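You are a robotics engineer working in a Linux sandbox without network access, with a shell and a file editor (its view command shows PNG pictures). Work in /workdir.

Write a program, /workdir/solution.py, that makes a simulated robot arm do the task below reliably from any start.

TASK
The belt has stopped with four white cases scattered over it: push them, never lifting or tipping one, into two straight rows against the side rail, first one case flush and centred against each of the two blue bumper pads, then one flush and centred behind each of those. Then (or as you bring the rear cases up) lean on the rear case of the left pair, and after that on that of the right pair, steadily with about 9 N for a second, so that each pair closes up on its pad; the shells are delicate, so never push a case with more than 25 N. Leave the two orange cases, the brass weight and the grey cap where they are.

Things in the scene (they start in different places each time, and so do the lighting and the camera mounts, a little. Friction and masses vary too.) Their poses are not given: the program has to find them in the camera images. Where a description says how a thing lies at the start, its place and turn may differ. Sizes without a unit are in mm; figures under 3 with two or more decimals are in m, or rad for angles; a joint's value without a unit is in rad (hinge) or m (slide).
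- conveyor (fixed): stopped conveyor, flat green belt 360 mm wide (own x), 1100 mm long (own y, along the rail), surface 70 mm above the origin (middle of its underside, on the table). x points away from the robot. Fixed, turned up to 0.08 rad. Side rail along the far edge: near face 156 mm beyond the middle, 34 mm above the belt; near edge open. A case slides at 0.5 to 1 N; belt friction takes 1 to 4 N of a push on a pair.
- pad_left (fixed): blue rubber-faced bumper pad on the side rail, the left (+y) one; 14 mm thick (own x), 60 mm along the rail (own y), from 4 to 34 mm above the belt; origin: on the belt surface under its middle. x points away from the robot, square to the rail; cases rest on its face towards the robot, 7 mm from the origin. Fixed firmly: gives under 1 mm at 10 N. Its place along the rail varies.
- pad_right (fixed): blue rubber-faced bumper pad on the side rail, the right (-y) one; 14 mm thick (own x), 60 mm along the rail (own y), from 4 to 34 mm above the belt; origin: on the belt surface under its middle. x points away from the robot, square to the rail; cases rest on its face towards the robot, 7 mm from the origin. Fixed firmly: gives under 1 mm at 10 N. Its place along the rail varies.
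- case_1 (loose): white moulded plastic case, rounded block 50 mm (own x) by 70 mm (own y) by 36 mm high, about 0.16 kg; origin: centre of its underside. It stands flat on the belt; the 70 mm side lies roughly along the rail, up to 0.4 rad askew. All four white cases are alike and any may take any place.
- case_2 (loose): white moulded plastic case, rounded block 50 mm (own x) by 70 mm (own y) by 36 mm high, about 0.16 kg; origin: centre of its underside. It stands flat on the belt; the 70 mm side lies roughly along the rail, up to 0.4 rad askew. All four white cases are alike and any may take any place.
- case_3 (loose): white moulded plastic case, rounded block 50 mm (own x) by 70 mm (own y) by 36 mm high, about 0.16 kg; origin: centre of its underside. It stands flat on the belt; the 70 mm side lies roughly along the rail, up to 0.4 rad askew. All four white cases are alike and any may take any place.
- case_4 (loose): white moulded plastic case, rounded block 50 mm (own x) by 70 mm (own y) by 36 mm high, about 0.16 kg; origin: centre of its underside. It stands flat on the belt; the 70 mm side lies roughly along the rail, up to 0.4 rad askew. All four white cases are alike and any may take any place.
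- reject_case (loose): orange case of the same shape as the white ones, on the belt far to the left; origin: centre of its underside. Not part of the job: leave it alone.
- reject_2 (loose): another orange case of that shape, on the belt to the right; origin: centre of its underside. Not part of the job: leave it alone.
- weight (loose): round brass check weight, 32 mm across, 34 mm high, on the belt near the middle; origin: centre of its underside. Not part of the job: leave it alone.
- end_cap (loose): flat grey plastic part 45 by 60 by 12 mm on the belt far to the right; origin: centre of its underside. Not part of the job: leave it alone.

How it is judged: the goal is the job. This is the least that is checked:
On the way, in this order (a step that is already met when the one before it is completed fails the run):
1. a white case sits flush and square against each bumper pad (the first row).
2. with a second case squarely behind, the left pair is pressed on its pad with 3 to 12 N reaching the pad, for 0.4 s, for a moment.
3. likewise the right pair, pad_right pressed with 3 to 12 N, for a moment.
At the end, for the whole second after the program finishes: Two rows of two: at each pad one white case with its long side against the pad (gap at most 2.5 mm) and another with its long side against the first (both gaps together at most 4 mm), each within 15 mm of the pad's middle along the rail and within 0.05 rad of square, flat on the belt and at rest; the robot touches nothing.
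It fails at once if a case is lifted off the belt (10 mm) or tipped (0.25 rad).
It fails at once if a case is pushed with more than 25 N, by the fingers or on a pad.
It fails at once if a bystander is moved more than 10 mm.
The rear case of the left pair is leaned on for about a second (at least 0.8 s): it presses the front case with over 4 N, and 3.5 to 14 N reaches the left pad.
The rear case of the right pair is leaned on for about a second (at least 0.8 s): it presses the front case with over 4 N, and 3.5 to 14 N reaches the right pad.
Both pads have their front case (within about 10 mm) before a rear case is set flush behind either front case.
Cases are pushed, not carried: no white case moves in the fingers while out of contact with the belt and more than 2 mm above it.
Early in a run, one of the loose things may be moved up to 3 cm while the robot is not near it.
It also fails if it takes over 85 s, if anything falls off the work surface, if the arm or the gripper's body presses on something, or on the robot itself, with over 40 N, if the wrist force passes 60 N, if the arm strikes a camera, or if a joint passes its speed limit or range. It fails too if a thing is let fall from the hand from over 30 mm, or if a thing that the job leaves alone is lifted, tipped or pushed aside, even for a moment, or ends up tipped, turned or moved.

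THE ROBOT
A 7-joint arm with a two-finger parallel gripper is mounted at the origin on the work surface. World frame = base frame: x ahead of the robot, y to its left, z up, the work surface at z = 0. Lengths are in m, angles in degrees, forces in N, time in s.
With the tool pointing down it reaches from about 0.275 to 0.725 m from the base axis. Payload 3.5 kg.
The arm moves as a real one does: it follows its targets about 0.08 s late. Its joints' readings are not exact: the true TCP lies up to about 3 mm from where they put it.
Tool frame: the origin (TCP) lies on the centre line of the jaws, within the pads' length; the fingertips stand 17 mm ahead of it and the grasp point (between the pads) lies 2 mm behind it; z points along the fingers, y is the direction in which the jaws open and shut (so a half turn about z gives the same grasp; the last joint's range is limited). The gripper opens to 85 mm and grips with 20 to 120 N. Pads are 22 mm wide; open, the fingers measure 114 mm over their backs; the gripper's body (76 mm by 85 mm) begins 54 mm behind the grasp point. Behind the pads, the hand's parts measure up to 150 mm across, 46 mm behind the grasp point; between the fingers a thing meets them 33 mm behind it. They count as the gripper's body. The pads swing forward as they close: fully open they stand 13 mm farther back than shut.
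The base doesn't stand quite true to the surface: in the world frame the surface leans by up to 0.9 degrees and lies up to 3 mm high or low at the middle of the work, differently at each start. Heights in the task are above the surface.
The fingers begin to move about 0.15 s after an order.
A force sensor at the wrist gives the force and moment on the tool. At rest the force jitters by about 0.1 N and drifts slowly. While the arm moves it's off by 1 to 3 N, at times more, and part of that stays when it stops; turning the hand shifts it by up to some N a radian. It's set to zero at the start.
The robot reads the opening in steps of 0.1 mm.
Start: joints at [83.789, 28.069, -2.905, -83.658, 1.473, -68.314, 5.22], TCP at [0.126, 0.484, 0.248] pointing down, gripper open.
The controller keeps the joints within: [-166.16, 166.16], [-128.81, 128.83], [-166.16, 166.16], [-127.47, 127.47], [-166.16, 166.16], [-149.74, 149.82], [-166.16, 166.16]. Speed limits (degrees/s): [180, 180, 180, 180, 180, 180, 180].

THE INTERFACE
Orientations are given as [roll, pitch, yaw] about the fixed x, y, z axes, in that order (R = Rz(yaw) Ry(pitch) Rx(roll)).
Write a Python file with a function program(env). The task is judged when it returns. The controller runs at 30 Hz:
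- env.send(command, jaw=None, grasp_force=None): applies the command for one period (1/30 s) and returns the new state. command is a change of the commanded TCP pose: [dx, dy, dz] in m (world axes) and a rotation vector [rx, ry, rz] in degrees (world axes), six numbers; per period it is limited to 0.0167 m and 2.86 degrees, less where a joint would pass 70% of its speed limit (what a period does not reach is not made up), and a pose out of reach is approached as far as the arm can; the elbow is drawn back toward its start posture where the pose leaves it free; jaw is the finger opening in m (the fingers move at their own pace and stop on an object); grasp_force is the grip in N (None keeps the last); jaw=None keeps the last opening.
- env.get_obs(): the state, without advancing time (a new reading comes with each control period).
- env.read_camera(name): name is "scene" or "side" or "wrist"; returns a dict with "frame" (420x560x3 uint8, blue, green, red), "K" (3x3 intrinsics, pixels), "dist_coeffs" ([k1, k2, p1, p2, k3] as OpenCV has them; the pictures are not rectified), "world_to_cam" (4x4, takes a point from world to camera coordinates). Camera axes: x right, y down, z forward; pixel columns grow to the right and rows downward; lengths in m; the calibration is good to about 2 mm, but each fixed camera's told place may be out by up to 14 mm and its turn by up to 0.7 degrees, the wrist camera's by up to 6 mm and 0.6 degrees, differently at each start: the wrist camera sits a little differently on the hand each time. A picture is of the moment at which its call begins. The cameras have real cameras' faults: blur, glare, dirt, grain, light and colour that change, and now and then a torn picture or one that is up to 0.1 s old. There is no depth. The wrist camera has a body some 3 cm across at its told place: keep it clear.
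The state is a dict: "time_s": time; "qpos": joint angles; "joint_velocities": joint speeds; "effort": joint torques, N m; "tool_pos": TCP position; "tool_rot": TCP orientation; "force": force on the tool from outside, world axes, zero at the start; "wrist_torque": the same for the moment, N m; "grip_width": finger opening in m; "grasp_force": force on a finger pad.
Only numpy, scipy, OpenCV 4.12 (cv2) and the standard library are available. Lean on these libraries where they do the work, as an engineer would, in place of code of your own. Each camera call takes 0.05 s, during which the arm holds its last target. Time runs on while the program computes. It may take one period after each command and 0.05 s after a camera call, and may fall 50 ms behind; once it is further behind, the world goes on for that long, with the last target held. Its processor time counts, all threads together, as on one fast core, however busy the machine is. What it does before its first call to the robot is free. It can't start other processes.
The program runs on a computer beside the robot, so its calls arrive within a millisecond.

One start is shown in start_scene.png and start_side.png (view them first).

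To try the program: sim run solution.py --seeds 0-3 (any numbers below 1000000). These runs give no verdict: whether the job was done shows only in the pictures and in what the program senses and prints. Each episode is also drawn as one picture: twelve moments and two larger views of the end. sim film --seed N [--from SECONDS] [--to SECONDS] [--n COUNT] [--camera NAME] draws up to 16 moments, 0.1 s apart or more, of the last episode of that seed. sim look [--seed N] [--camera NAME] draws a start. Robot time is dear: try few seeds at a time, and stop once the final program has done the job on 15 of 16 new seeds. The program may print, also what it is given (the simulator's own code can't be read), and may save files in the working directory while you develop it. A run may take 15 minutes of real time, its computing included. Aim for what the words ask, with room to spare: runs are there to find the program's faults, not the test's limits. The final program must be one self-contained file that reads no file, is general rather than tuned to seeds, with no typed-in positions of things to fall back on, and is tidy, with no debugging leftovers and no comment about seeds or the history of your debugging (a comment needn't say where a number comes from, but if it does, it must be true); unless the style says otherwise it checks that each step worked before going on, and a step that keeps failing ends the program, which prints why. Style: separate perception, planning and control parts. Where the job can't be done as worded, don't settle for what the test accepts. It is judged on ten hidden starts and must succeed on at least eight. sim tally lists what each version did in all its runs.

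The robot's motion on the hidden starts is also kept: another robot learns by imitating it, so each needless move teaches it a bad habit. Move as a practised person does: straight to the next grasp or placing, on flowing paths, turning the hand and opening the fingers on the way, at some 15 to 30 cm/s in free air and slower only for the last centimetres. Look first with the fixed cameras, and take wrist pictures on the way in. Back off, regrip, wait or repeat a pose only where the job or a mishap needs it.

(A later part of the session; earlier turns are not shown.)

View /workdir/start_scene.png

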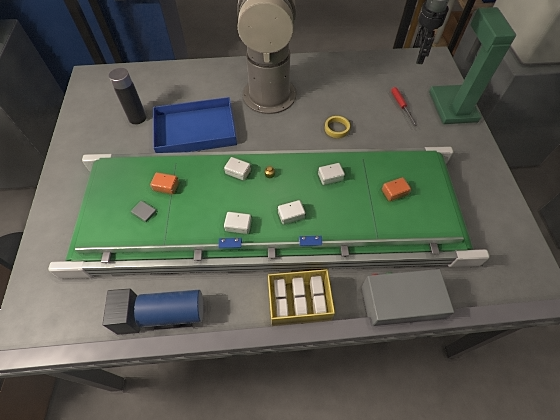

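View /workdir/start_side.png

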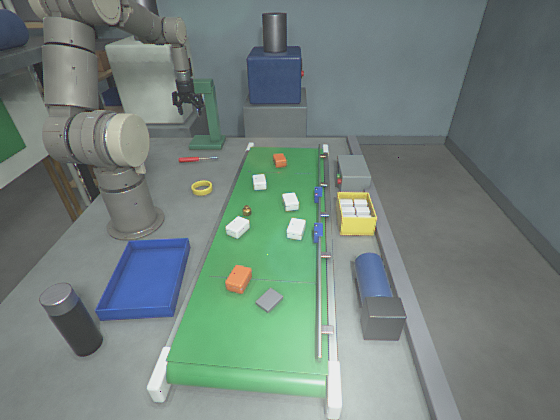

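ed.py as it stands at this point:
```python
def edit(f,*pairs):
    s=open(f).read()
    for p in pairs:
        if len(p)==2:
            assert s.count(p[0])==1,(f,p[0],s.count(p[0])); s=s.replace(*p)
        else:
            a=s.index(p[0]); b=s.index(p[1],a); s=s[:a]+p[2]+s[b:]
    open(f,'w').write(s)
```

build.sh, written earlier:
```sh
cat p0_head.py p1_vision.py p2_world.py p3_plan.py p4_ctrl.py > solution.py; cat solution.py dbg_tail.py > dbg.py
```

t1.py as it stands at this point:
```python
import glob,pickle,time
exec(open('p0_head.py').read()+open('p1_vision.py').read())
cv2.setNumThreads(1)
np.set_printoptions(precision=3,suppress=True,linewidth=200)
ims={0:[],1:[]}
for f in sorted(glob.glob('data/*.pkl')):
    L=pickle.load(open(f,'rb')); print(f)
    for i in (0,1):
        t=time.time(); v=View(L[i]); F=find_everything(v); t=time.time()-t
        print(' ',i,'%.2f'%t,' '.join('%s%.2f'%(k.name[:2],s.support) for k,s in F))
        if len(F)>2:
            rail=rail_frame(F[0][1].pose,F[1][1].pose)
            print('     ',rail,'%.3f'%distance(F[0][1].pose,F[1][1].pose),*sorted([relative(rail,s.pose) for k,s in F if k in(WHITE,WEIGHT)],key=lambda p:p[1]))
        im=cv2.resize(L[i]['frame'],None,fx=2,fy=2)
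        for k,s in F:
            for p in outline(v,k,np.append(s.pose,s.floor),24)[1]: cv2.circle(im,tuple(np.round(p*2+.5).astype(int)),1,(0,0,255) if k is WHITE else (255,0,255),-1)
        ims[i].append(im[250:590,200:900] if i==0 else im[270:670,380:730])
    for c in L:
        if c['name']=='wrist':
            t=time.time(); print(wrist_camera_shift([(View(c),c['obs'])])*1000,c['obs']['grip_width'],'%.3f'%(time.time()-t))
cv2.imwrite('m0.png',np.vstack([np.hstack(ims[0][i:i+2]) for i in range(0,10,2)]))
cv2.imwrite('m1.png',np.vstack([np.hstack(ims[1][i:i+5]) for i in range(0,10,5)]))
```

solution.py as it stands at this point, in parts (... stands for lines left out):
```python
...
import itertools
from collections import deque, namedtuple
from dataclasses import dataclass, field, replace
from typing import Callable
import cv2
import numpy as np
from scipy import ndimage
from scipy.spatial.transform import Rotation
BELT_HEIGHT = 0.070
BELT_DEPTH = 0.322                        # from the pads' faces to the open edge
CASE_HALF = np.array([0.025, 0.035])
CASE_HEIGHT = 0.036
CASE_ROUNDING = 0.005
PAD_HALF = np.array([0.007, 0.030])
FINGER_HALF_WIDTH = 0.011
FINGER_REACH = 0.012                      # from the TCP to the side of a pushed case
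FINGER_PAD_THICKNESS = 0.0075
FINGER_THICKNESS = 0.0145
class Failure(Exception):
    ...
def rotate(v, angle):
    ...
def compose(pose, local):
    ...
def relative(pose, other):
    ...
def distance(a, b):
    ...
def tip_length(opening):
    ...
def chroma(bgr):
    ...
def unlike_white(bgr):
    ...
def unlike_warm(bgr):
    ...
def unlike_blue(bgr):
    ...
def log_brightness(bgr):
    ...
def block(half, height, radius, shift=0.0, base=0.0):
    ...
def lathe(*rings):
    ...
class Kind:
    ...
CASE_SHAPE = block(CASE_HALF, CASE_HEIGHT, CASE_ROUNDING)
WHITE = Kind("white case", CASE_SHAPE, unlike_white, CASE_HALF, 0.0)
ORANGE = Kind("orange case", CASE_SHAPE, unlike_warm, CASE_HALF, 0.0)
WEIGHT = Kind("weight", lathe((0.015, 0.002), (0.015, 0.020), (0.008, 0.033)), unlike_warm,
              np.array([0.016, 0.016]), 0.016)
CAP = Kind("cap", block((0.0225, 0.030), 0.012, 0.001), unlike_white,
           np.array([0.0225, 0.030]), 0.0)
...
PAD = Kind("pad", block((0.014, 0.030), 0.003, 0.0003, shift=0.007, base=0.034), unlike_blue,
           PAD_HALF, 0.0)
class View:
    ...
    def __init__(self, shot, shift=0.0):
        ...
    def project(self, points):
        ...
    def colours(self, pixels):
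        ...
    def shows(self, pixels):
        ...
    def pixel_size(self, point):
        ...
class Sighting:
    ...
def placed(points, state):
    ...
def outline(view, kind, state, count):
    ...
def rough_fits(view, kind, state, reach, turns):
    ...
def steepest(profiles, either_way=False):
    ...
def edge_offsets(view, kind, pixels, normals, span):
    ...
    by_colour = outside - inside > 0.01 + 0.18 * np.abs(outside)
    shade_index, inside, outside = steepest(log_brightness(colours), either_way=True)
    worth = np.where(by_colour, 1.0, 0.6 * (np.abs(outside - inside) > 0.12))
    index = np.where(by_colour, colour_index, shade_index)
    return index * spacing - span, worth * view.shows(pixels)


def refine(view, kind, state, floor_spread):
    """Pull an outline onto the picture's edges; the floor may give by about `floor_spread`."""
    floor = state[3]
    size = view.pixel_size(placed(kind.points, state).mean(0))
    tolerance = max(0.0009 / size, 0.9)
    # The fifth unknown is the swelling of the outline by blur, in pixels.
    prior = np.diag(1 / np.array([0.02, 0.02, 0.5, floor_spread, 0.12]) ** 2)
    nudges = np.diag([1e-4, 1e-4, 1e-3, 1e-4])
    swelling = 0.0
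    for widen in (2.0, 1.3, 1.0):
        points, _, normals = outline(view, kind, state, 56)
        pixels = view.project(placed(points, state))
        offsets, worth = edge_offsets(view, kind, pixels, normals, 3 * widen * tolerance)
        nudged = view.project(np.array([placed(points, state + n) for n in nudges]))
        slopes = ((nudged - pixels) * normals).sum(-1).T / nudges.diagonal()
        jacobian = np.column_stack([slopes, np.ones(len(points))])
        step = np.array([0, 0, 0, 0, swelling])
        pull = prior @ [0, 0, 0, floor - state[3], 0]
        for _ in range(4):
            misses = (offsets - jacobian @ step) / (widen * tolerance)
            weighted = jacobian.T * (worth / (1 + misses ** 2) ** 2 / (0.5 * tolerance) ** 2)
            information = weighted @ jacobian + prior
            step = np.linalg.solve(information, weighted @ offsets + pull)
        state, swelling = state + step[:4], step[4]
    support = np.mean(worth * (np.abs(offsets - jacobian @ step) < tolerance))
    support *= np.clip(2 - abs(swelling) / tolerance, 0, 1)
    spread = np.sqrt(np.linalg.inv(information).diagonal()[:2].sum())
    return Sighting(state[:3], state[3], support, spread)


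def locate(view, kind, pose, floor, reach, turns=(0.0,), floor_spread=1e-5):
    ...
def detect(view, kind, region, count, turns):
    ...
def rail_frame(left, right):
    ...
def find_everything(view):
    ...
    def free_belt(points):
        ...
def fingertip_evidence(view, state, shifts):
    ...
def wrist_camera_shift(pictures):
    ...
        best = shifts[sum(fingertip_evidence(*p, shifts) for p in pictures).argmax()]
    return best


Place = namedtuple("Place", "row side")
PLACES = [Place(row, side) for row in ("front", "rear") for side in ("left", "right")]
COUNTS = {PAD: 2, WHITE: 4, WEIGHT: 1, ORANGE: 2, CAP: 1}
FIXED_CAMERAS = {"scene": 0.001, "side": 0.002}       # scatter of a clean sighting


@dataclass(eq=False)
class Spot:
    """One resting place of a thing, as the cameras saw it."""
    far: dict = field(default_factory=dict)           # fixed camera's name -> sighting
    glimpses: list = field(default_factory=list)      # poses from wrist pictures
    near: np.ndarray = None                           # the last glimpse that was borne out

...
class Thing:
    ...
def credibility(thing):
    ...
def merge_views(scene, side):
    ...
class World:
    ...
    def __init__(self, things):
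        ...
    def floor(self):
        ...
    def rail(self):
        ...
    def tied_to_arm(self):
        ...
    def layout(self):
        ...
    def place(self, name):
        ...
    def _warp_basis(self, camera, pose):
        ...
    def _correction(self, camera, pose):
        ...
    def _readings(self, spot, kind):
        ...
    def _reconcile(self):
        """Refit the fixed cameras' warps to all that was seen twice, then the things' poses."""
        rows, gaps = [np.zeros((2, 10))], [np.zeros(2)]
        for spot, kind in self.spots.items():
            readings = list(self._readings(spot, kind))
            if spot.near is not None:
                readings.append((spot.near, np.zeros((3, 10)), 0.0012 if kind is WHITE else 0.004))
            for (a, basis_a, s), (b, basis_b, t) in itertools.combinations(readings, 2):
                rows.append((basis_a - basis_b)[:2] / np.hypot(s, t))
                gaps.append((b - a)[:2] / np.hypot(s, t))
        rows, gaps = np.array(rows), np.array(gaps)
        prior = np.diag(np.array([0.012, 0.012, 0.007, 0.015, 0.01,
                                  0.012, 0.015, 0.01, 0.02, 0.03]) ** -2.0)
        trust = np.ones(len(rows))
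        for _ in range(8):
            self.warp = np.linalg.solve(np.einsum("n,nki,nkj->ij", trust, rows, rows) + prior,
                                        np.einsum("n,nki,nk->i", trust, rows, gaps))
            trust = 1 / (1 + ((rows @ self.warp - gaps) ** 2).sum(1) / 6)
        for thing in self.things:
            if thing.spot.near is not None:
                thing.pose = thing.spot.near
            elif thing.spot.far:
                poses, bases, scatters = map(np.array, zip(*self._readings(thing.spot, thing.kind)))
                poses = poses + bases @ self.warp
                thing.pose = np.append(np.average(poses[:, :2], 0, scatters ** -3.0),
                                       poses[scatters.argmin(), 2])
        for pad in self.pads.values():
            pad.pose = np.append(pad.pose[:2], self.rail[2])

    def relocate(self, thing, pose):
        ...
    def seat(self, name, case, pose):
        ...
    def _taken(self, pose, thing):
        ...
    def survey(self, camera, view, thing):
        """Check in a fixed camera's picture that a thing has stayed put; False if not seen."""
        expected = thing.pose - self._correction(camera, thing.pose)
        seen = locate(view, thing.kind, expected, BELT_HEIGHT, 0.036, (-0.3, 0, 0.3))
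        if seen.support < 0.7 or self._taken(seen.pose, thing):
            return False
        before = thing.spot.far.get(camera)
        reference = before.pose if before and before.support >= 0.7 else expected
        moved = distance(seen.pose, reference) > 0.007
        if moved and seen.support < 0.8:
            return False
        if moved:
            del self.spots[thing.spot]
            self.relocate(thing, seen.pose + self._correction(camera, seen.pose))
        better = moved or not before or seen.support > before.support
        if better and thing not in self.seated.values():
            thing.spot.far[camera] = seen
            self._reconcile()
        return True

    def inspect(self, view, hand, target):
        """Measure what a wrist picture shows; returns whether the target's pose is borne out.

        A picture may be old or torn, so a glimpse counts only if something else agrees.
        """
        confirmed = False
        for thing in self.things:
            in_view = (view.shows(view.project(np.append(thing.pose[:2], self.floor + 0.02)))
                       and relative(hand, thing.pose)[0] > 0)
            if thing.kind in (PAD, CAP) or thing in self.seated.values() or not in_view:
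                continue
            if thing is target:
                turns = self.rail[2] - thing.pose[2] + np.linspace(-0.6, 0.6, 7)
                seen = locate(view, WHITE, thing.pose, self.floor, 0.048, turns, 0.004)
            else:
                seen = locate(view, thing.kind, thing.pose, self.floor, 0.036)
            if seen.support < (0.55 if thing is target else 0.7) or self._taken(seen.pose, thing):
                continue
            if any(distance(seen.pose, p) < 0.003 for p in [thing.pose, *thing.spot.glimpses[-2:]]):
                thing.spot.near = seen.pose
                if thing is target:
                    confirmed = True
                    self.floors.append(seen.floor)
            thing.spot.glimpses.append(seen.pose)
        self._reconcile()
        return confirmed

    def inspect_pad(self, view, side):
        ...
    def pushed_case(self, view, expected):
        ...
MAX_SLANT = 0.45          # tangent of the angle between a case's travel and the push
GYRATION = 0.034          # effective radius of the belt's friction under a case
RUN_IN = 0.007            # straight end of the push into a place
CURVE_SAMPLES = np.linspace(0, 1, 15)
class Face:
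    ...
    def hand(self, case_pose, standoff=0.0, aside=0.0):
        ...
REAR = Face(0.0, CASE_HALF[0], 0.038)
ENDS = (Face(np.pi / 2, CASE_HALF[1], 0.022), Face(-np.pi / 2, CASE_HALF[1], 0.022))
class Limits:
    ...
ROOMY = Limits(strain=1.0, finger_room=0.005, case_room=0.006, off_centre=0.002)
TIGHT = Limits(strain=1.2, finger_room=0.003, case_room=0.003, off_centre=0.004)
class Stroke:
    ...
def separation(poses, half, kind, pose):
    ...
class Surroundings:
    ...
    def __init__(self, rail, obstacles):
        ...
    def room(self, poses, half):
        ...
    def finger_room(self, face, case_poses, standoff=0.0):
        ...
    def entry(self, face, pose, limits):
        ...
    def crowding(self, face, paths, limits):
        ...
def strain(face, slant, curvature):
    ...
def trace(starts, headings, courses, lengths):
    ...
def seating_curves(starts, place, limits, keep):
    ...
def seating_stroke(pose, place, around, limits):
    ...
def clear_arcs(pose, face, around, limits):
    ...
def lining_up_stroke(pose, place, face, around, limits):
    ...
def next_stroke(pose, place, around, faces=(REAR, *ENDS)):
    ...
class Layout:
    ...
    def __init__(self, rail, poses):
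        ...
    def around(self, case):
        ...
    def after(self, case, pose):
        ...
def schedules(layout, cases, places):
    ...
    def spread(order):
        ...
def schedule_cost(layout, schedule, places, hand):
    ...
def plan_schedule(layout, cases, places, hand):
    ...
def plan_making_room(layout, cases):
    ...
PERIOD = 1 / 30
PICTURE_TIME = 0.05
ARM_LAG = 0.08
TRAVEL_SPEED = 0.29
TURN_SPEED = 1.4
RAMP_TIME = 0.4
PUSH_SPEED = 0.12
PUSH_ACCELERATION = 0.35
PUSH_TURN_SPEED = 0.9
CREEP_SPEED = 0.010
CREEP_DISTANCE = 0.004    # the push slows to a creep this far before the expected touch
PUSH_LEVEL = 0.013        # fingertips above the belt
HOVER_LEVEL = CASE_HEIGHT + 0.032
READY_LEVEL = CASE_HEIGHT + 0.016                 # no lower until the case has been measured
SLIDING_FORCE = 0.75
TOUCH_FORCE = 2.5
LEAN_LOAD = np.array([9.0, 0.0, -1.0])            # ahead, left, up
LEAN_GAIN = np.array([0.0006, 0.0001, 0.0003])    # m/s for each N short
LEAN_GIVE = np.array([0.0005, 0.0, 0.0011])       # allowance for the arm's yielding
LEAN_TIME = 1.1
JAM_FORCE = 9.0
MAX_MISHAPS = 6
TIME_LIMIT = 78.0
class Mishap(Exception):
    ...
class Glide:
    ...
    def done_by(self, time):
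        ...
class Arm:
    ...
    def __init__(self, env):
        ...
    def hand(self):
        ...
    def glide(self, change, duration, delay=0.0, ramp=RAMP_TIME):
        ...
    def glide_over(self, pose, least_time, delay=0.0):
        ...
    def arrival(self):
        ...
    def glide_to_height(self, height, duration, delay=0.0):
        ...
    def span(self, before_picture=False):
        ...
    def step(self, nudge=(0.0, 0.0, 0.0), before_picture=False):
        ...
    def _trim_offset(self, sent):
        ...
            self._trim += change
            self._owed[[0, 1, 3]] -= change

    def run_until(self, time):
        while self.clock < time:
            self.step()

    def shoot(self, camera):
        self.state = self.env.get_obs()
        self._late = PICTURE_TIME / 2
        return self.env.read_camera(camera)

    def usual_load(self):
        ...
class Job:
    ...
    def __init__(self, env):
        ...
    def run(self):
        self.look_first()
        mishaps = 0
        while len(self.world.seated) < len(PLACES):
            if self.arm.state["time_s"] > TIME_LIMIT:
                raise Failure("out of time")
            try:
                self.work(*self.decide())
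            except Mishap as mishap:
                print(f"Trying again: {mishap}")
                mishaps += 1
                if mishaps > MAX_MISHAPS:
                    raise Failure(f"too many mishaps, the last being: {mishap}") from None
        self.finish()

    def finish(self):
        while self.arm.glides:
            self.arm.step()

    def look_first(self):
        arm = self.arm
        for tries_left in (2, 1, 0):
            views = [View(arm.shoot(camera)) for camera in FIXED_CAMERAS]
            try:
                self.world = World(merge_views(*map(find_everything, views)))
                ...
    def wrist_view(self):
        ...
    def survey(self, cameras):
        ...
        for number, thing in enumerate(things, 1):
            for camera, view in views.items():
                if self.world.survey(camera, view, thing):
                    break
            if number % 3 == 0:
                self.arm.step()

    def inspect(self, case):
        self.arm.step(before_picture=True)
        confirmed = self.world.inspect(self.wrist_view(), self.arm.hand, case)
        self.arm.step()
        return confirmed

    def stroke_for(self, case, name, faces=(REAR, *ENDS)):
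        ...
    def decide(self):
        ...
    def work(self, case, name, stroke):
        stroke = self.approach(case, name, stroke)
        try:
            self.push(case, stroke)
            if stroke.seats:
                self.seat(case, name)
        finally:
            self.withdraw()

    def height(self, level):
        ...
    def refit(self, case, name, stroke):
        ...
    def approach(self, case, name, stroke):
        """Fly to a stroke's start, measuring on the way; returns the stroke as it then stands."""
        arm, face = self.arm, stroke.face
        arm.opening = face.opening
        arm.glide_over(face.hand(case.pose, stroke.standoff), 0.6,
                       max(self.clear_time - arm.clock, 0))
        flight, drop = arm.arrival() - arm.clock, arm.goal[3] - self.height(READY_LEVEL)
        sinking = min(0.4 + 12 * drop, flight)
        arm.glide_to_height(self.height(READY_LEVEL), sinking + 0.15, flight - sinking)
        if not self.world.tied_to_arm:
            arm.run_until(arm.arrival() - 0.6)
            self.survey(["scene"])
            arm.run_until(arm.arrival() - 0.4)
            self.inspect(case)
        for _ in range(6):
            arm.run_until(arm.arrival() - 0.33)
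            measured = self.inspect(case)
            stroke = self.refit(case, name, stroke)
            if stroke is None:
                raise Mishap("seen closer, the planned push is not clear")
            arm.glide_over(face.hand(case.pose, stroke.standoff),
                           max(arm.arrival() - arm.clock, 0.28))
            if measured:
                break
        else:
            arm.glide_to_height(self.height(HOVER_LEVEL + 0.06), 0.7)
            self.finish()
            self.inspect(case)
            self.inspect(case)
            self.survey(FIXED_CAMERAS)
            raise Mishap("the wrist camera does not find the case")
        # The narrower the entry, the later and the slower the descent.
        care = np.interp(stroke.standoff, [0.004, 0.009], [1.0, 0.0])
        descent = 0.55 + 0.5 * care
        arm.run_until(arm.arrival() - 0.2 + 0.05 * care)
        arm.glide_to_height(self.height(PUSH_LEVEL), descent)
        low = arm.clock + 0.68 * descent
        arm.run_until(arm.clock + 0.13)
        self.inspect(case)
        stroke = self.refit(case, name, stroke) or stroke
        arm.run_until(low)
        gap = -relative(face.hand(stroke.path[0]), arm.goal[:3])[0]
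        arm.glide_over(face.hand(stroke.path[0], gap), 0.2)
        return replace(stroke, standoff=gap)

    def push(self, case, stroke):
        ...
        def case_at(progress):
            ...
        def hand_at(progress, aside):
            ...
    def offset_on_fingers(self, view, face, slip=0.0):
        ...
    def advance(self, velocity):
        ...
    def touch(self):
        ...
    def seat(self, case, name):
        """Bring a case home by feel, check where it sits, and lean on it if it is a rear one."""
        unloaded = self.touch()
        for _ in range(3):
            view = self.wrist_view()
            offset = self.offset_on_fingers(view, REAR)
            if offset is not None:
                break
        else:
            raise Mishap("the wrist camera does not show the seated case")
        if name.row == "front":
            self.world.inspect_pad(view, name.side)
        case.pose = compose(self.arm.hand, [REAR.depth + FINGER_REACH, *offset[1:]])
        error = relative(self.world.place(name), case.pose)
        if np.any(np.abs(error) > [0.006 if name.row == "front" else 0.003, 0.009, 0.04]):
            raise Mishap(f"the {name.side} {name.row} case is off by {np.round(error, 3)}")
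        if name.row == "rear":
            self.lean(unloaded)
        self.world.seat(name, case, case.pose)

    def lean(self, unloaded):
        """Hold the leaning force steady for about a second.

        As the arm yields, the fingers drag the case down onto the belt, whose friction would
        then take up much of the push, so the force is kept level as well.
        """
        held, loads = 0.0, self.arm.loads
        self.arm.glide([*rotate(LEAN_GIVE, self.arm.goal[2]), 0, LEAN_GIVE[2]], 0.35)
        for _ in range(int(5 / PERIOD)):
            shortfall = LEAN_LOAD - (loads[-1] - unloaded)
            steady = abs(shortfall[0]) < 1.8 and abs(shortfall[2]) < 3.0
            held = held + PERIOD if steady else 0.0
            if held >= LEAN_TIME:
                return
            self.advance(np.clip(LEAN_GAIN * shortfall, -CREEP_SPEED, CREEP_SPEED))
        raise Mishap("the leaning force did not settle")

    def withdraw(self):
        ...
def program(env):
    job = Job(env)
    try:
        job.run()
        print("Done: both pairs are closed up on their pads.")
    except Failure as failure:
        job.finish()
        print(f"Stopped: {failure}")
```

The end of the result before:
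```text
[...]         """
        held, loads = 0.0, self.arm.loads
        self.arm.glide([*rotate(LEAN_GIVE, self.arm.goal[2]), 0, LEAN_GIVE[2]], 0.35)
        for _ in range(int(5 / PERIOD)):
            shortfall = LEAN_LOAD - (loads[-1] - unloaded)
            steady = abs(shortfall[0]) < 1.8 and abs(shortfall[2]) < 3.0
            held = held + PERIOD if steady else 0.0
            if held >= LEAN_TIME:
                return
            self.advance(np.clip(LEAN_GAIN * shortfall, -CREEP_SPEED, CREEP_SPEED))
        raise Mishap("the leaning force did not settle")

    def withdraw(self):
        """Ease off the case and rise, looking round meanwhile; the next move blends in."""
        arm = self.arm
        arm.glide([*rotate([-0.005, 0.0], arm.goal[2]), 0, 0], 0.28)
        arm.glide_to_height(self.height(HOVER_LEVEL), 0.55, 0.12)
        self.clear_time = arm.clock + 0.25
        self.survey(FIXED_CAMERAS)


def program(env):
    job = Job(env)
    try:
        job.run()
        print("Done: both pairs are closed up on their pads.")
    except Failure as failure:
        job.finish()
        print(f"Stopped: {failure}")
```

```bash
cd /workdir; export OMP_NUM_THREADS=1; cat > t11.py <<'E'
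import pickle,glob
from solution import *
for f in glob.glob('runs/*'):
    D=pickle.load(open(f,'rb')); S=[c for c in D['shots'] if c['name']=='scene']; Z=[c for c in D['shots'] if c['name']=='side']
    F=find_everything(View(S[0])); v=View(S[-1]); r=f+' bystanders'
    for k,s in F:
        if k in(ORANGE,WEIGHT,CAP): e=locate(v,k,s.pose,.07,.036); r+=' %s %.1f(%.1f)'%(k.name[:2],distance(e.pose,s.pose)*1e3,e.support)
    r+=' | seated front support'
    t2=D['shots'][D['ev'][1][1]]['obs']['time_s']; side=D['ev'][0][0][1]
    for X in (S,Z):
        G=find_everything(View(X[0])); rail=rail_frame(G[0][1].pose,G[1][1].pose); c=[c for c in X if c['obs']['time_s']>t2][0]
        p=compose(np.r_[G[side=='right'][1].pose[:2],rail[2]],[-.032,0,0])
        e=locate(View(c),WHITE,p+[0,.025,0],.07,.036,(-.3,0,.3)); r+=' %.2f %s'%(e.support,(relative(p,e.pose)*1e3).round())
    print(r)
E
python3 t11.py
```

```text
runs/49652.pkl bystanders or 0.4(1.0) or 0.2(0.9) we 0.5(0.9) ca 0.1(1.0) | seated front support 0.82 [-2.  2. 25.] 0.61 [  6.   5. -76.]
runs/81981.pkl bystanders or 0.9(1.0) or 0.2(0.9) we 0.7(1.0) ca 0.1(1.0) | seated front support 0.70 [ -2.   5. -20.] 0.94 [ -5.  42. 154.]
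runs/57522.pkl bystanders or 1.3(1.0) or 0.2(0.6) we 0.7(1.0) ca 0.1(1.0) | seated front support 0.68 [-2. -1. -1.] 0.72 [  1.  -3. -67.]
runs/90717.pkl bystanders or 0.5(1.0) or 0.1(0.9) we 0.2(1.0) ca 0.1(1.0) | seated front support 0.72 [-1.  2. 19.] 0.54 [-28. -16. 465.]
runs/23737.pkl bystanders or 0.6(1.0) or 0.1(0.8) we 0.6(0.9) ca 0.2(1.0) | seated front support 0.77 [-2.  1. 37.] 0.53 [  8.  -1. 430.]
runs/73605.pkl bystanders or 0.5(0.9) or 0.3(0.8) we 0.6(0.9) ca 0.6(1.0) | seated front support 0.69 [ -1.   0. -15.] 0.61 [-25. -18. 297.]
runs/2083.pkl bystanders or 0.1(1.0) or 0.2(1.0) we 0.8(1.0) ca 0.3(1.0) | seated front support 0.74 [-1.  2.  1.] 0.49 [  5.   2. -15.]
runs/49850.pkl bystanders or 0.2(1.0) or 0.4(0.9) we 0.3(0.9) ca 0.2(1.0) | seated front support 0.75 [ -2.  -1. -10.] 0.86 [ -2.   4. -27.]
runs/22244.pkl bystanders or 0.0(1.0) or 0.1(0.8) we 1.4(0.9) ca 0.2(1.0) | seated front support 0.62 [ -2.  -1. -28.] 0.89 [ 0. -2. 25.]
runs/92502.pkl bystanders or 0.1(1.0) or 0.2(0.9) we 0.5(1.0) ca 0.0(1.0) | seated front support 0.71 [ -3.   5. -17.] 0.95 [  1.   2. -39.]
runs/23041.pkl bystanders or 0.8(0.7) or 0.7(0.9) we 0.3(1.0) ca 0.2(1.0) | seated front support 0.77 [-2.  0. -4.] 0.98 [-2.  3. 30.]
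runs/79725.pkl bystanders or 1.3(0.9) or 0.1(1.0) we 0.4(0.9) ca 0.3(1.0) | seated front support 0.72 [-2.  2. 17.] 0.48 [ -35.   52. -248.]
runs/95847.pkl bystanders or 0.8(0.9) or 37.4(0.5) we 0.6(0.9) ca 0.7(1.0) | seated front support 0.77 [ -2.  -2. -25.] 1.00 [-0.  0. 51.]
```

```bash
cd /workdir; export OMP_NUM_THREADS=1; python3 - <<'E'
from ed import edit
edit('p2_world.py',("        if seen.support < 0.7 or self._taken","    def inspect(",'''        before = thing.spot.far.get(camera)
        reference = before.pose if before and before.support >= 0.7 else expected
        moved = distance(seen.pose, reference) > 0.007
        seated = thing in self.seated.values()
        needed = 0.8 if moved else 0.7
        if moved and seated and camera == "scene":
            # The rail hides one edge, so a fit that clearly beats the old pose has to do.
            stayed = refine(view, WHITE, np.append(expected, BELT_HEIGHT))
            needed = np.clip(stayed.support + 0.25, 0.65, needed)
        if seen.support < needed or self._taken(seen.pose, thing):
            return False
        if moved:
            print(f"A {thing.kind.name} has shifted {1000 * distance(seen.pose, reference):.0f} mm.")
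            del self.spots[thing.spot]
            self.relocate(thing, seen.pose + self._correction(camera, seen.pose))
        if moved or not (seated or before and before.support > seen.support):
            thing.spot.far[camera] = seen
            self._reconcile()
        return True

'''),
('''print(f"A {thing.kind.name} has shifted {1000 * distance(seen.pose, reference):.0f} mm.")''','''print(f"Shifted by {1000 * distance(seen.pose, reference):.0f} mm: {thing.kind.name}")'''),
("""np.diag(np.array([0.012, 0.012, 0.007, 0.015, 0.01,
                                  0.012, 0.015, 0.01, 0.02, 0.03]) ** -2.0)""","np.diag(WARP_SPREAD.ravel() ** -2.0)"),
("# scatter of a clean sighting\n","""# scatter of a clean sighting
# Likely error of each fixed camera's map of the belt: shift (2), turn, scale (2).
WARP_SPREAD = np.array([[0.012, 0.012, 0.007, 0.015, 0.01], [0.012, 0.015, 0.01, 0.02, 0.03]])
"""))
edit('p1_vision.py',("def refine(view, kind, state, floor_spread):","def refine(view, kind, state, floor_spread=1e-5):"))
edit('p4_ctrl.py',
("        stroke = self.approach(case, name, stroke)\n","        stroke = self.approach(case, name, stroke)\n        stroke = self.descend(case, name, stroke)\n"),
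("            if measured:\n","        care = np",'''            if measured:
                return stroke
        self.look_from_above(case)
        raise Mishap("the wrist camera does not find the case")

    def look_from_above(self, case):
        self.arm.glide_to_height(self.height(HOVER_LEVEL + 0.06), 0.7)
        self.arm.finish()
        for _ in range(2):
            self.inspect(case)
        self.survey(FIXED_CAMERAS)

    def descend(self, case, name, stroke):
        """Lower the fingers beside the case: the narrower the entry, the later and slower."""
        arm, face = self.arm, stroke.face
'''),
("        self.finish()\n\n    def finish(self):\n        while self.arm.glides:\n            self.arm.step()\n",""),
("    def shoot(","    def finish(self):\n        while self.glides:\n            self.step()\n\n    def shoot("),
("        job.finish()\n        print(f\"Stopped: {failure}\")\n","        print(f\"Stopped: {failure}\")\n    job.arm.finish()\n"),
('''        if name.row == "rear":
            self.lean(unloaded)
''','''        print(f"Seated {name.side} {name.row}: {1000 * error[0]:+.1f} mm deep, "
              f"{1000 * error[1]:+.1f} mm along the rail, {error[2]:+.3f} rad")
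        if name.row == "rear":
            self.lean(unloaded)
'''),
("        held, loads = 0.0, self.arm.loads\n","        held = []\n"),
("            shortfall = LEAN_LOAD - (loads[-1] - unloaded)\n","            load = self.arm.loads[-1] - unloaded\n            shortfall = LEAN_LOAD - load\n"),
('''            held = held + PERIOD if steady else 0.0
            if held >= LEAN_TIME:
''','''            held = held + [load[0]] if steady else []
            if len(held) * PERIOD >= LEAN_TIME:
                print(f"Leaned with {min(held):.1f} to {max(held):.1f} N")
'''))
E
sh build.sh; awk 'length>100' solution.py; python3 - <<'E'
import pickle
from solution import *
D=pickle.load(open('runs/95847.pkl','rb')); Z=[c for c in D['shots'] if c['name']=='side']
for k,s in find_everything(View(Z[0])):
    if k is ORANGE: print([(round(distance((e:=locate(View(z),k,s.pose,.07,.036)).pose,s.pose)*1e3),float(round(e.support,1))) for z in Z[1:]])
E
md5sum solution.py; sim run solution.py --seeds 100-103
```

```text
[(5, 0.4), (13, 0.2), (4, 0.4), (1, 0.5), (37, 0.5), (1, 0.6)]
[(0, 1.0), (1, 0.9), (1, 1.0), (0, 1.0), (0, 1.0), (1, 0.9)]
45fd93d42d56e8a615b4b18bb3b2b600  solution.py
seed 100: ran (23.51 s, 0.53 s of it while the program computed)
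  peaks (forces smoothed over 0.04 s; joint_speed as a share of its limit): {'wrist_N': 11.8, 'joint_speed': 0.35}
  printed:
    Seated left front: +0.0 mm deep, +3.7 mm along the rail, -0.010 rad
    Seated right front: -0.0 mm deep, +0.6 mm along the rail, +0.002 rad
    Seated left rear: -0.1 mm deep, +1.8 mm along the rail, -0.002 rad
    Leaned with 7.2 to 9.5 N
    Seated right rear: -0.0 mm deep, +0.2 mm along the rail, -0.002 rad
    Leaned with 7.4 to 9.9 N
    Done: both pairs are closed up on their pads.
seed 101: ran (24.19 s, 0.29 s of it while the program computed)
  peaks (forces smoothed over 0.04 s; joint_speed as a share of its limit): {'wrist_N': 10.79, 'joint_speed': 0.32}
  printed:
    Seated right front: +0.3 mm deep, +1.7 mm along the rail, +0.007 rad
    Seated left front: +0.3 mm deep, -0.8 mm along the rail, +0.009 rad
    Seated left rear: -0.1 mm deep, +0.0 mm along the rail, +0.008 rad
    Leaned with 7.3 to 8.9 N
    Seated right rear: -0.0 mm deep, +0.1 mm along the rail, +0.006 rad
    Leaned with 8.6 to 10.5 N
    Done: both pairs are closed up on their pads.
seed 102: ran (25.23 s, 0.4 s of it while the program computed)
  peaks (forces smoothed over 0.04 s; joint_speed as a share of its limit): {'wrist_N': 11.46, 'joint_speed': 0.44}
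  printed:
    Seated left front: +0.5 mm deep, +0.0 mm along the rail, -0.005 rad
    Seated right front: +0.5 mm deep, -3.0 mm along the rail, +0.019 rad
    Seated left rear: +0.0 mm deep, +0.1 mm along the rail, +0.011 rad
    Leaned with 7.4 to 9.0 N
    Seated right rear: -0.0 mm deep, +0.2 mm along the rail, +0.008 rad
    Leaned with 8.3 to 10.7 N
    Done: both pairs are closed up on their pads.
seed 103: ran (23.26 s, 0.41 s of it while the program computed)
  peaks (forces smoothed over 0.04 s; joint_speed as a share of its limit): {'wrist_N': 11.35, 'joint_speed': 0.3}
  printed:
    Seated left front: +0.6 mm deep, +1.8 mm along the rail, +0.001 rad
    Seated right front: +0.5 mm deep, +1.4 mm along the rail, -0.003 rad
    Seated left rear: -0.1 mm deep, +0.9 mm along the rail, -0.001 rad
    Leaned with 7.3 to 9.7 N
    Seated right rear: -0.0 mm deep, +0.3 mm along the rail, -0.002 rad
    Leaned with 8.7 to 10.3 N
    Done: both pairs are closed up on their pads.
seed 100 drawn, picture: /workdir/pics/film_32_100.png
seed 101 drawn, picture: /workdir/pics/film_32_101.png
seed 102 drawn, picture: /workdir/pics/film_32_102.png
seed 103 drawn, picture: /workdir/pics/film_32_103.png
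4 run
```

View /workdir/pics/film_32_102.png

```bash
cd /workdir; sim run solution.py --seeds 104-109
```

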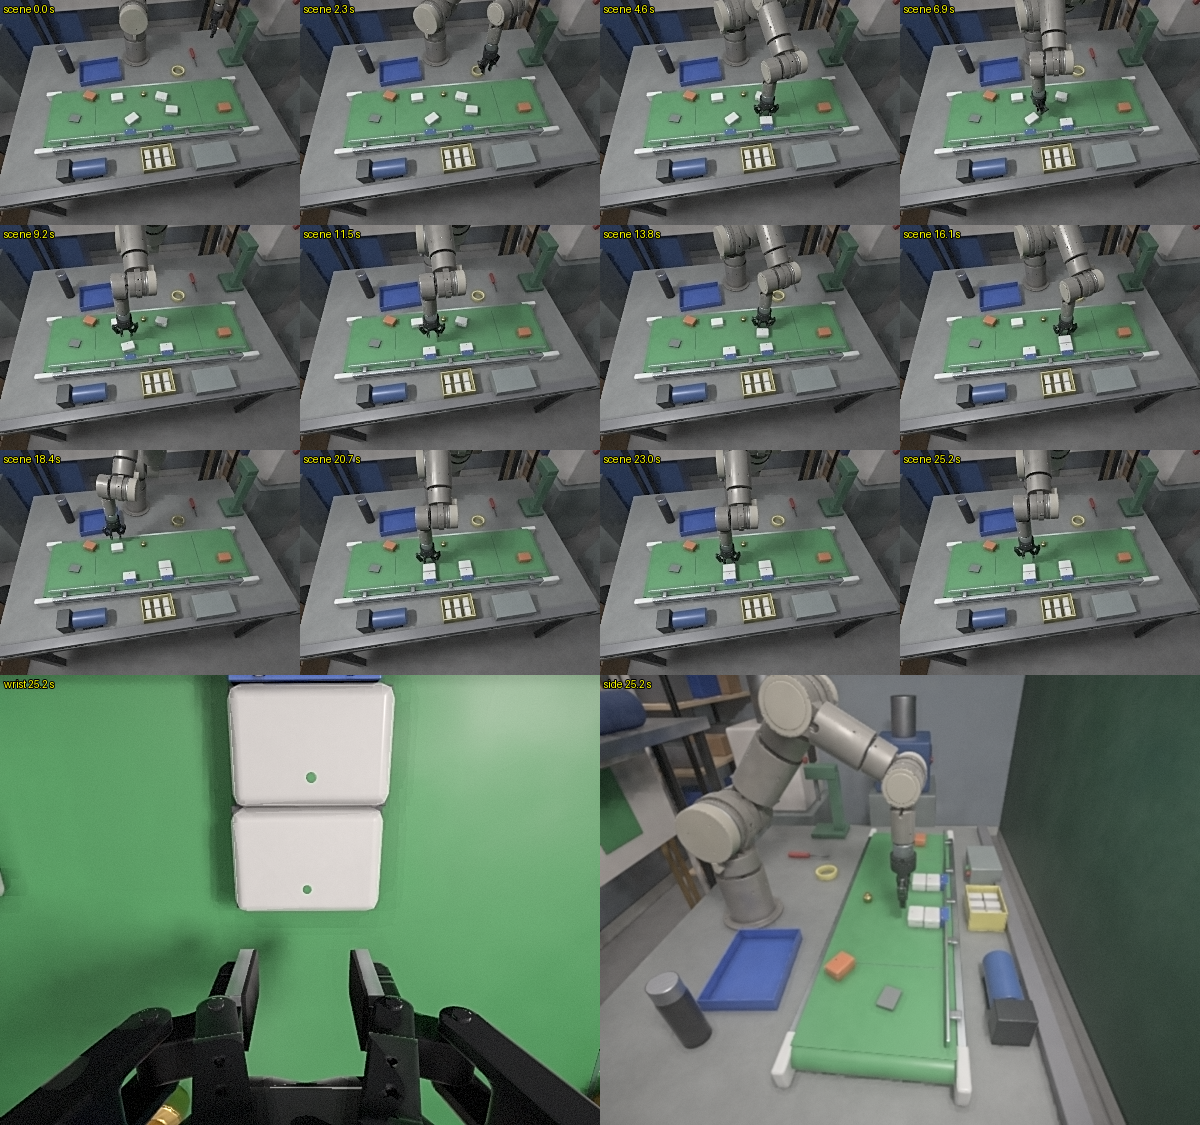

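```text
seed 104: ran (27.66 s, 0.49 s of it while the program computed)
  peaks (forces smoothed over 0.04 s; joint_speed as a share of its limit): {'wrist_N': 12.09, 'joint_speed': 0.43}
  printed:
    Seated right front: +0.0 mm deep, +1.0 mm along the rail, +0.007 rad
    Seated left front: -0.1 mm deep, -0.0 mm along the rail, -0.002 rad
    Seated left rear: +0.1 mm deep, +0.7 mm along the rail, +0.000 rad
    Leaned with 8.6 to 10.3 N
    Seated right rear: -0.0 mm deep, -0.8 mm along the rail, +0.006 rad
    Leaned with 8.5 to 10.5 N
    Done: both pairs are closed up on their pads.
seed 105: ran (24.03 s, 0.33 s of it while the program computed)
  peaks (forces smoothed over 0.04 s; joint_speed as a share of its limit): {'wrist_N': 11.7, 'joint_speed': 0.35}
  printed:
    Seated left front: -0.1 mm deep, +0.6 mm along the rail, -0.012 rad
    Seated right front: -0.4 mm deep, -0.1 mm along the rail, +0.029 rad
    Seated left rear: -0.1 mm deep, -0.3 mm along the rail, +0.013 rad
    Leaned with 8.7 to 10.5 N
    Seated right rear: +0.3 mm deep, -2.3 mm along the rail, +0.013 rad
    Leaned with 8.6 to 10.4 N
    Done: both pairs are closed up on their pads.
seed 106: ran (28.74 s, 0.59 s of it while the program computed)
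  peaks (forces smoothed over 0.04 s; joint_speed as a share of its limit): {'wrist_N': 11.75, 'joint_speed': 0.51}
  printed:
    Seated left front: +0.2 mm deep, -0.8 mm along the rail, -0.001 rad
    Seated right front: +0.3 mm deep, -0.2 mm along the rail, +0.006 rad
    Seated left rear: -0.1 mm deep, +0.2 mm along the rail, +0.002 rad
    Leaned with 7.3 to 9.8 N
    Seated right rear: -0.1 mm deep, +0.3 mm along the rail, +0.002 rad
    Leaned with 8.6 to 10.6 N
    Done: both pairs are closed up on their pads.
seed 107: ran (28.14 s, 0.31 s of it while the program computed)
  peaks (forces smoothed over 0.04 s; joint_speed as a share of its limit): {'wrist_N': 11.43, 'joint_speed': 0.43}
  printed:
    Seated right front: +1.0 mm deep, +0.2 mm along the rail, +0.003 rad
    Seated left front: +1.0 mm deep, -1.5 mm along the rail, +0.017 rad
    Seated left rear: -0.0 mm deep, -0.0 mm along the rail, +0.008 rad
    Leaned with 8.4 to 10.5 N
    Seated right rear: -0.1 mm deep, -0.1 mm along the rail, +0.010 rad
    Leaned with 8.5 to 10.4 N
    Done: both pairs are closed up on their pads.
seed 108: ran (29.12 s, 0.51 s of it while the program computed)
  peaks (forces smoothed over 0.04 s; joint_speed as a share of its limit): {'wrist_N': 11.91, 'joint_speed': 0.52}
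  printed:
    Seated right front: +0.0 mm deep, +0.3 mm along the rail, +0.011 rad
    Seated left front: -0.2 mm deep, +3.3 mm along the rail, -0.010 rad
    Seated left rear: +0.1 mm deep, +1.2 mm along the rail, -0.002 rad
    Leaned with 7.5 to 9.0 N
    Seated right rear: -0.0 mm deep, -0.6 mm along the rail, +0.001 rad
    Leaned with 8.4 to 10.7 N
    Done: both pairs are closed up on their pads.
seed 109: ran (23.42 s, 0.36 s of it while the program computed)
  peaks (forces smoothed over 0.04 s; joint_speed as a share of its limit): {'wrist_N': 11.68, 'joint_speed': 0.33}
  printed:
    Seated right front: -0.2 mm deep, +0.9 mm along the rail, -0.003 rad
    Seated left front: -0.4 mm deep, -0.3 mm along the rail, -0.027 rad
    Seated left rear: +0.2 mm deep, -0.1 mm along the rail, -0.015 rad
    Leaned with 8.4 to 10.4 N
    Seated right rear: -0.0 mm deep, +0.1 mm along the rail, -0.020 rad
    Leaned with 8.2 to 10.7 N
    Done: both pairs are closed up on their pads.
seed 104 drawn, picture: /workdir/pics/film_38_104.png
seed 105 drawn, picture: /workdir/pics/film_38_105.png
seed 106 drawn, picture: /workdir/pics/film_38_106.png
seed 107 drawn, picture: /workdir/pics/film_38_107.png
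seed 108 drawn, picture: /workdir/pics/film_38_108.png
seed 109 drawn, picture: /workdir/pics/film_38_109.png
6 run
```

```bash
cd /workdir; sim run solution.py --seeds 110-115; python3 - <<'E'
import cv2,glob,numpy as np
T=[]
for s in range(100,116):
    im=cv2.imread(glob.glob(f'pics/film_*_{s}.png')[0])
    a=cv2.resize(np.vstack([im[70:155,40:265],im[520:605,940:1165]]),(330,250)); w=cv2.resize(im[675:985,190:430],(190,250)); d=cv2.resize(im[830:1010,820:990],(236,250))
    t=np.hstack([a,w,d]); cv2.putText(t,str(s),(2,14),0,.5,(0,255,255),2); T.append(t)
for k in (0,1): cv2.imwrite(f'm{k}.png',np.vstack([np.hstack(T[i:i+2]) for i in range(8*k,8*k+8,2)]))
E
sim tally; md5sum solution.py; grep -niE 'seed|debug|pickle|open\(' solution.py
```

View /workdir/m0.png

View /workdir/m1.png

```text
seed 110: ran (27.57 s, 0.41 s of it while the program computed)
  peaks (forces smoothed over 0.04 s; joint_speed as a share of its limit): {'wrist_N': 12.01, 'joint_speed': 0.44}
  printed:
    Seated left front: +0.1 mm deep, -0.9 mm along the rail, +0.008 rad
    Seated right front: -0.1 mm deep, -1.0 mm along the rail, -0.001 rad
    Seated left rear: -0.0 mm deep, -0.1 mm along the rail, +0.005 rad
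    Leaned with 7.3 to 9.3 N
    Seated right rear: +0.0 mm deep, +0.1 mm along the rail, +0.004 rad
    Leaned with 8.6 to 10.5 N
    Done: both pairs are closed up on their pads.
seed 111: ran (24.95 s, 0.42 s of it while the program computed)
  peaks (forces smoothed over 0.04 s; joint_speed as a share of its limit): {'wrist_N': 12.28, 'joint_speed': 0.44}
  printed:
    Seated left front: -0.1 mm deep, +1.2 mm along the rail, +0.002 rad
    Seated right front: -0.2 mm deep, -1.9 mm along the rail, +0.018 rad
    Seated left rear: -0.1 mm deep, -0.1 mm along the rail, +0.010 rad
    Leaned with 7.3 to 9.7 N
    Seated right rear: -0.1 mm deep, -0.8 mm along the rail, +0.010 rad
    Leaned with 7.2 to 9.3 N
    Done: both pairs are closed up on their pads.
seed 112: ran (25.02 s, 0.37 s of it while the program computed)
  peaks (forces smoothed over 0.04 s; joint_speed as a share of its limit): {'wrist_N': 11.52, 'joint_speed': 0.38}
  printed:
    Seated right front: +0.0 mm deep, +0.7 mm along the rail, +0.010 rad
    Seated left front: -0.0 mm deep, -2.9 mm along the rail, +0.003 rad
    Seated left rear: +0.1 mm deep, +1.1 mm along the rail, +0.001 rad
    Leaned with 8.5 to 10.5 N
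    Seated right rear: -0.0 mm deep, +0.1 mm along the rail, +0.002 rad
    Leaned with 8.2 to 10.6 N
    Done: both pairs are closed up on their pads.
seed 113: ran (23.79 s, 0.33 s of it while the program computed)
  peaks (forces smoothed over 0.04 s; joint_speed as a share of its limit): {'wrist_N': 11.42, 'joint_speed': 0.38}
  printed:
    Seated left front: +0.3 mm deep, +2.2 mm along the rail, -0.013 rad
    Seated right front: +0.2 mm deep, -0.5 mm along the rail, +0.005 rad
    Seated left rear: +0.0 mm deep, +0.1 mm along the rail, +0.003 rad
    Leaned with 8.4 to 10.4 N
    Seated right rear: +0.0 mm deep, +0.4 mm along the rail, +0.002 rad
    Leaned with 8.4 to 10.4 N
    Done: both pairs are closed up on their pads.
seed 114: ran (26.51 s, 0.41 s of it while the program computed)
  peaks (forces smoothed over 0.04 s; joint_speed as a share of its limit): {'wrist_N': 11.4, 'joint_speed': 0.41}
  printed:
    Seated right front: +0.4 mm deep, -3.8 mm along the rail, +0.014 rad
    Seated left front: +0.2 mm deep, +1.7 mm along the rail, -0.005 rad
    Seated left rear: +0.0 mm deep, +1.7 mm along the rail, -0.003 rad
    Leaned with 8.7 to 10.4 N
    Seated right rear: -0.1 mm deep, -0.1 mm along the rail, -0.002 rad
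    Leaned with 8.7 to 10.6 N
    Done: both pairs are closed up on their pads.
seed 115: ran (24.62 s, 0.38 s of it while the program computed)
  peaks (forces smoothed over 0.04 s; joint_speed as a share of its limit): {'wrist_N': 11.33, 'joint_speed': 0.27}
  printed:
    Seated left front: +0.7 mm deep, +0.2 mm along the rail, -0.007 rad
    Seated right front: +0.6 mm deep, +1.8 mm along the rail, +0.003 rad
    Seated left rear: -0.1 mm deep, +0.3 mm along the rail, +0.001 rad
    Leaned with 7.3 to 9.2 N
    Seated right rear: -0.0 mm deep, -0.3 mm along the rail, +0.004 rad
    Leaned with 8.2 to 10.5 N
    Done: both pairs are closed up on their pads.
seed 110 drawn, picture: /workdir/pics/film_44_110.png
seed 111 drawn, picture: /workdir/pics/film_44_111.png
seed 112 drawn, picture: /workdir/pics/film_44_112.png
seed 113 drawn, picture: /workdir/pics/film_44_113.png
seed 114 drawn, picture: /workdir/pics/film_44_114.png
seed 115 drawn, picture: /workdir/pics/film_44_115.png
6 run
versions 1-1: 2 runs
version 2, snap.py: 8 runs, on seeds 0-3,6-9; peak wrist force 0 N, highest fall 0 mm, largest shift of a thing to be left alone 0 mm
version 3, dbg.py: 1 runs, on seeds 2; peak wrist force 17 N, highest fall 0 mm, largest shift of a thing to be left alone 0 mm
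version 4, dbg.py: 2 runs, on seeds 4-5; peak wrist force 0 N, highest fall 0 mm, largest shift of a thing to be left alone 0 mm
version 5, dbg.py: 1 runs, on seeds 4; peak wrist force 10 N, highest fall 0 mm, largest shift of a thing to be left alone 0 mm
version 6, dbg.py: 2 runs, on seeds 0-1; peak wrist force 9 N, highest fall 0 mm, largest shift of a thing to be left alone 0 mm
version 7, dbg.py: 4 runs, on seeds 1,17,21,32; peak wrist force 11 N, highest fall 0 mm, largest shift of a thing to be left alone 0 mm
version 8, dbg.py: 2 runs, on seeds 18,32; peak wrist force 10 N, highest fall 0 mm, largest shift of a thing to be left alone 0 mm
version 9, inj.py: 1 runs, on seeds 7; peak wrist force 12 N, highest fall 0 mm, largest shift of a thing to be left alone 0 mm
version 10, dbg.py: 3 runs, on seeds 3,6,11; peak wrist force 13 N, highest fall 0 mm, largest shift of a thing to be left alone 0 mm
version 11, inj.py: 1 runs, on seeds 9; peak wrist force 12 N, highest fall 0 mm, largest shift of a thing to be left alone 0 mm
version 12, inj.py: 1 runs, on seeds 9; peak wrist force 12 N, highest fall 0 mm, largest shift of a thing to be left alone 0 mm
version 13, solution.py as it stands: 16 runs, on seeds 100-115; peak wrist force 12 N, highest fall 0 mm, largest shift of a thing to be left alone 0 mm
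45fd93d42d56e8a615b4b18bb3b2b600  solution.py
```

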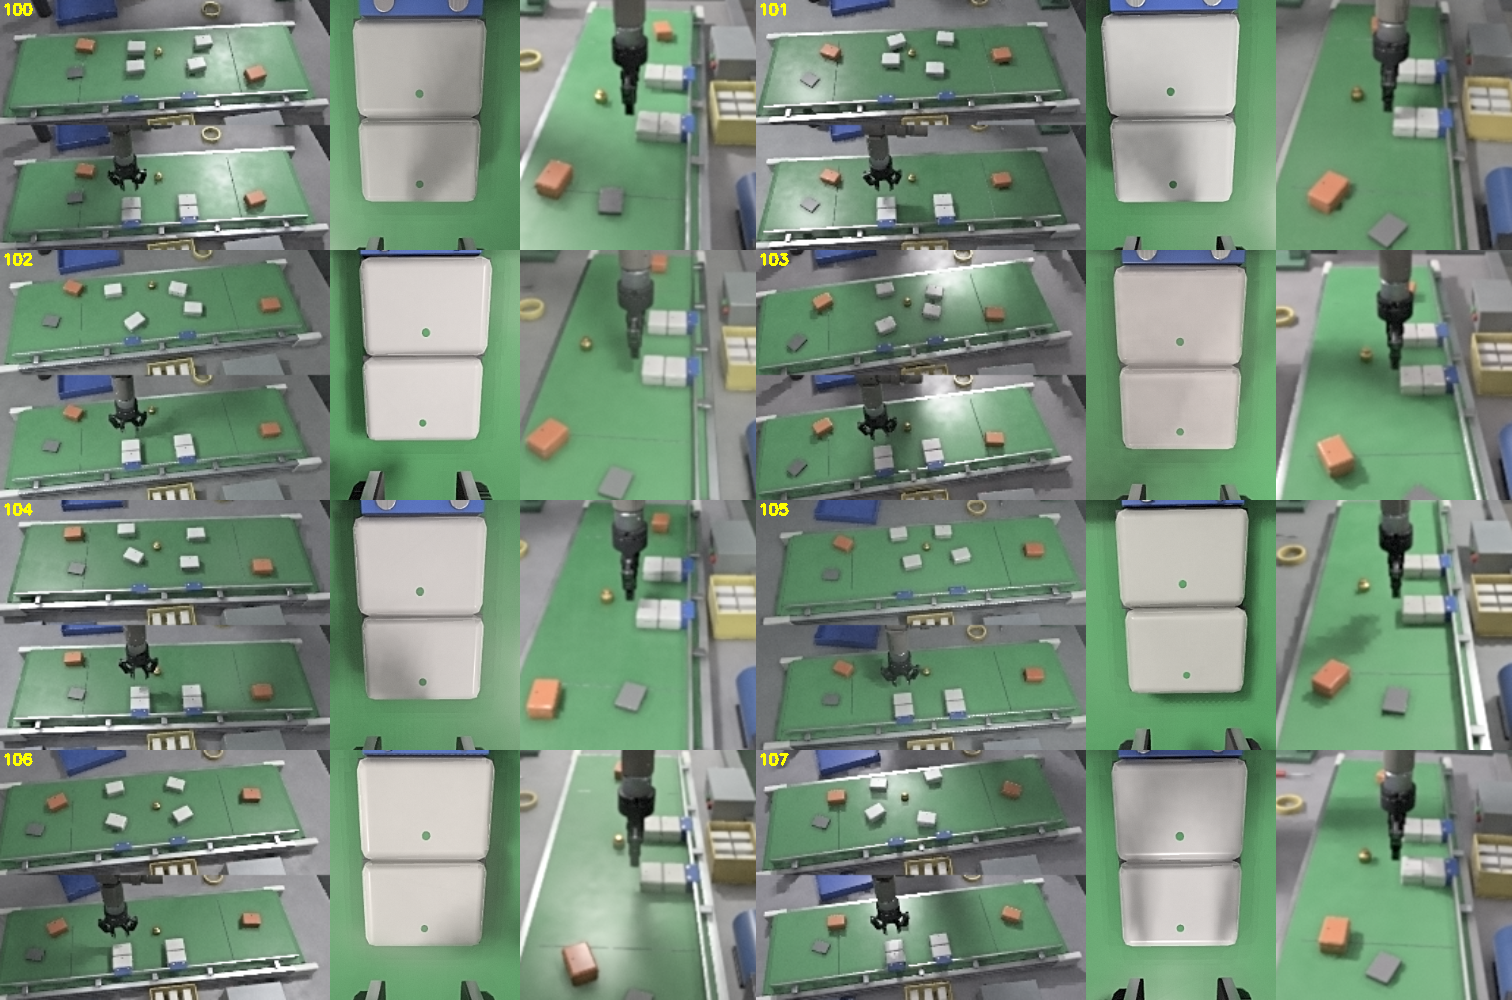

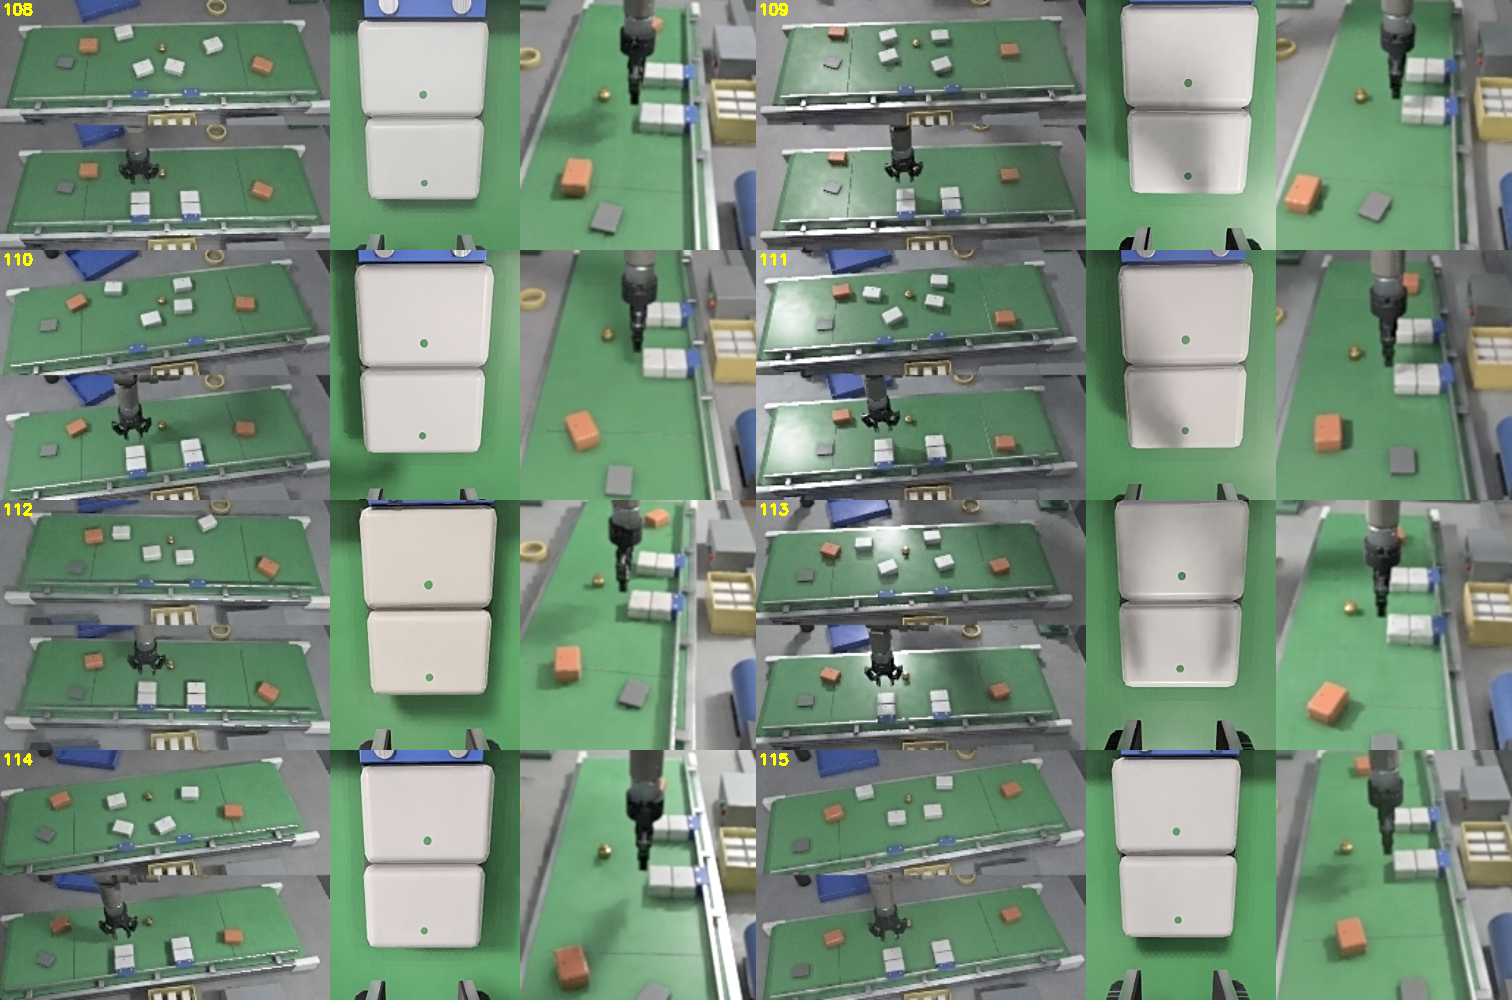

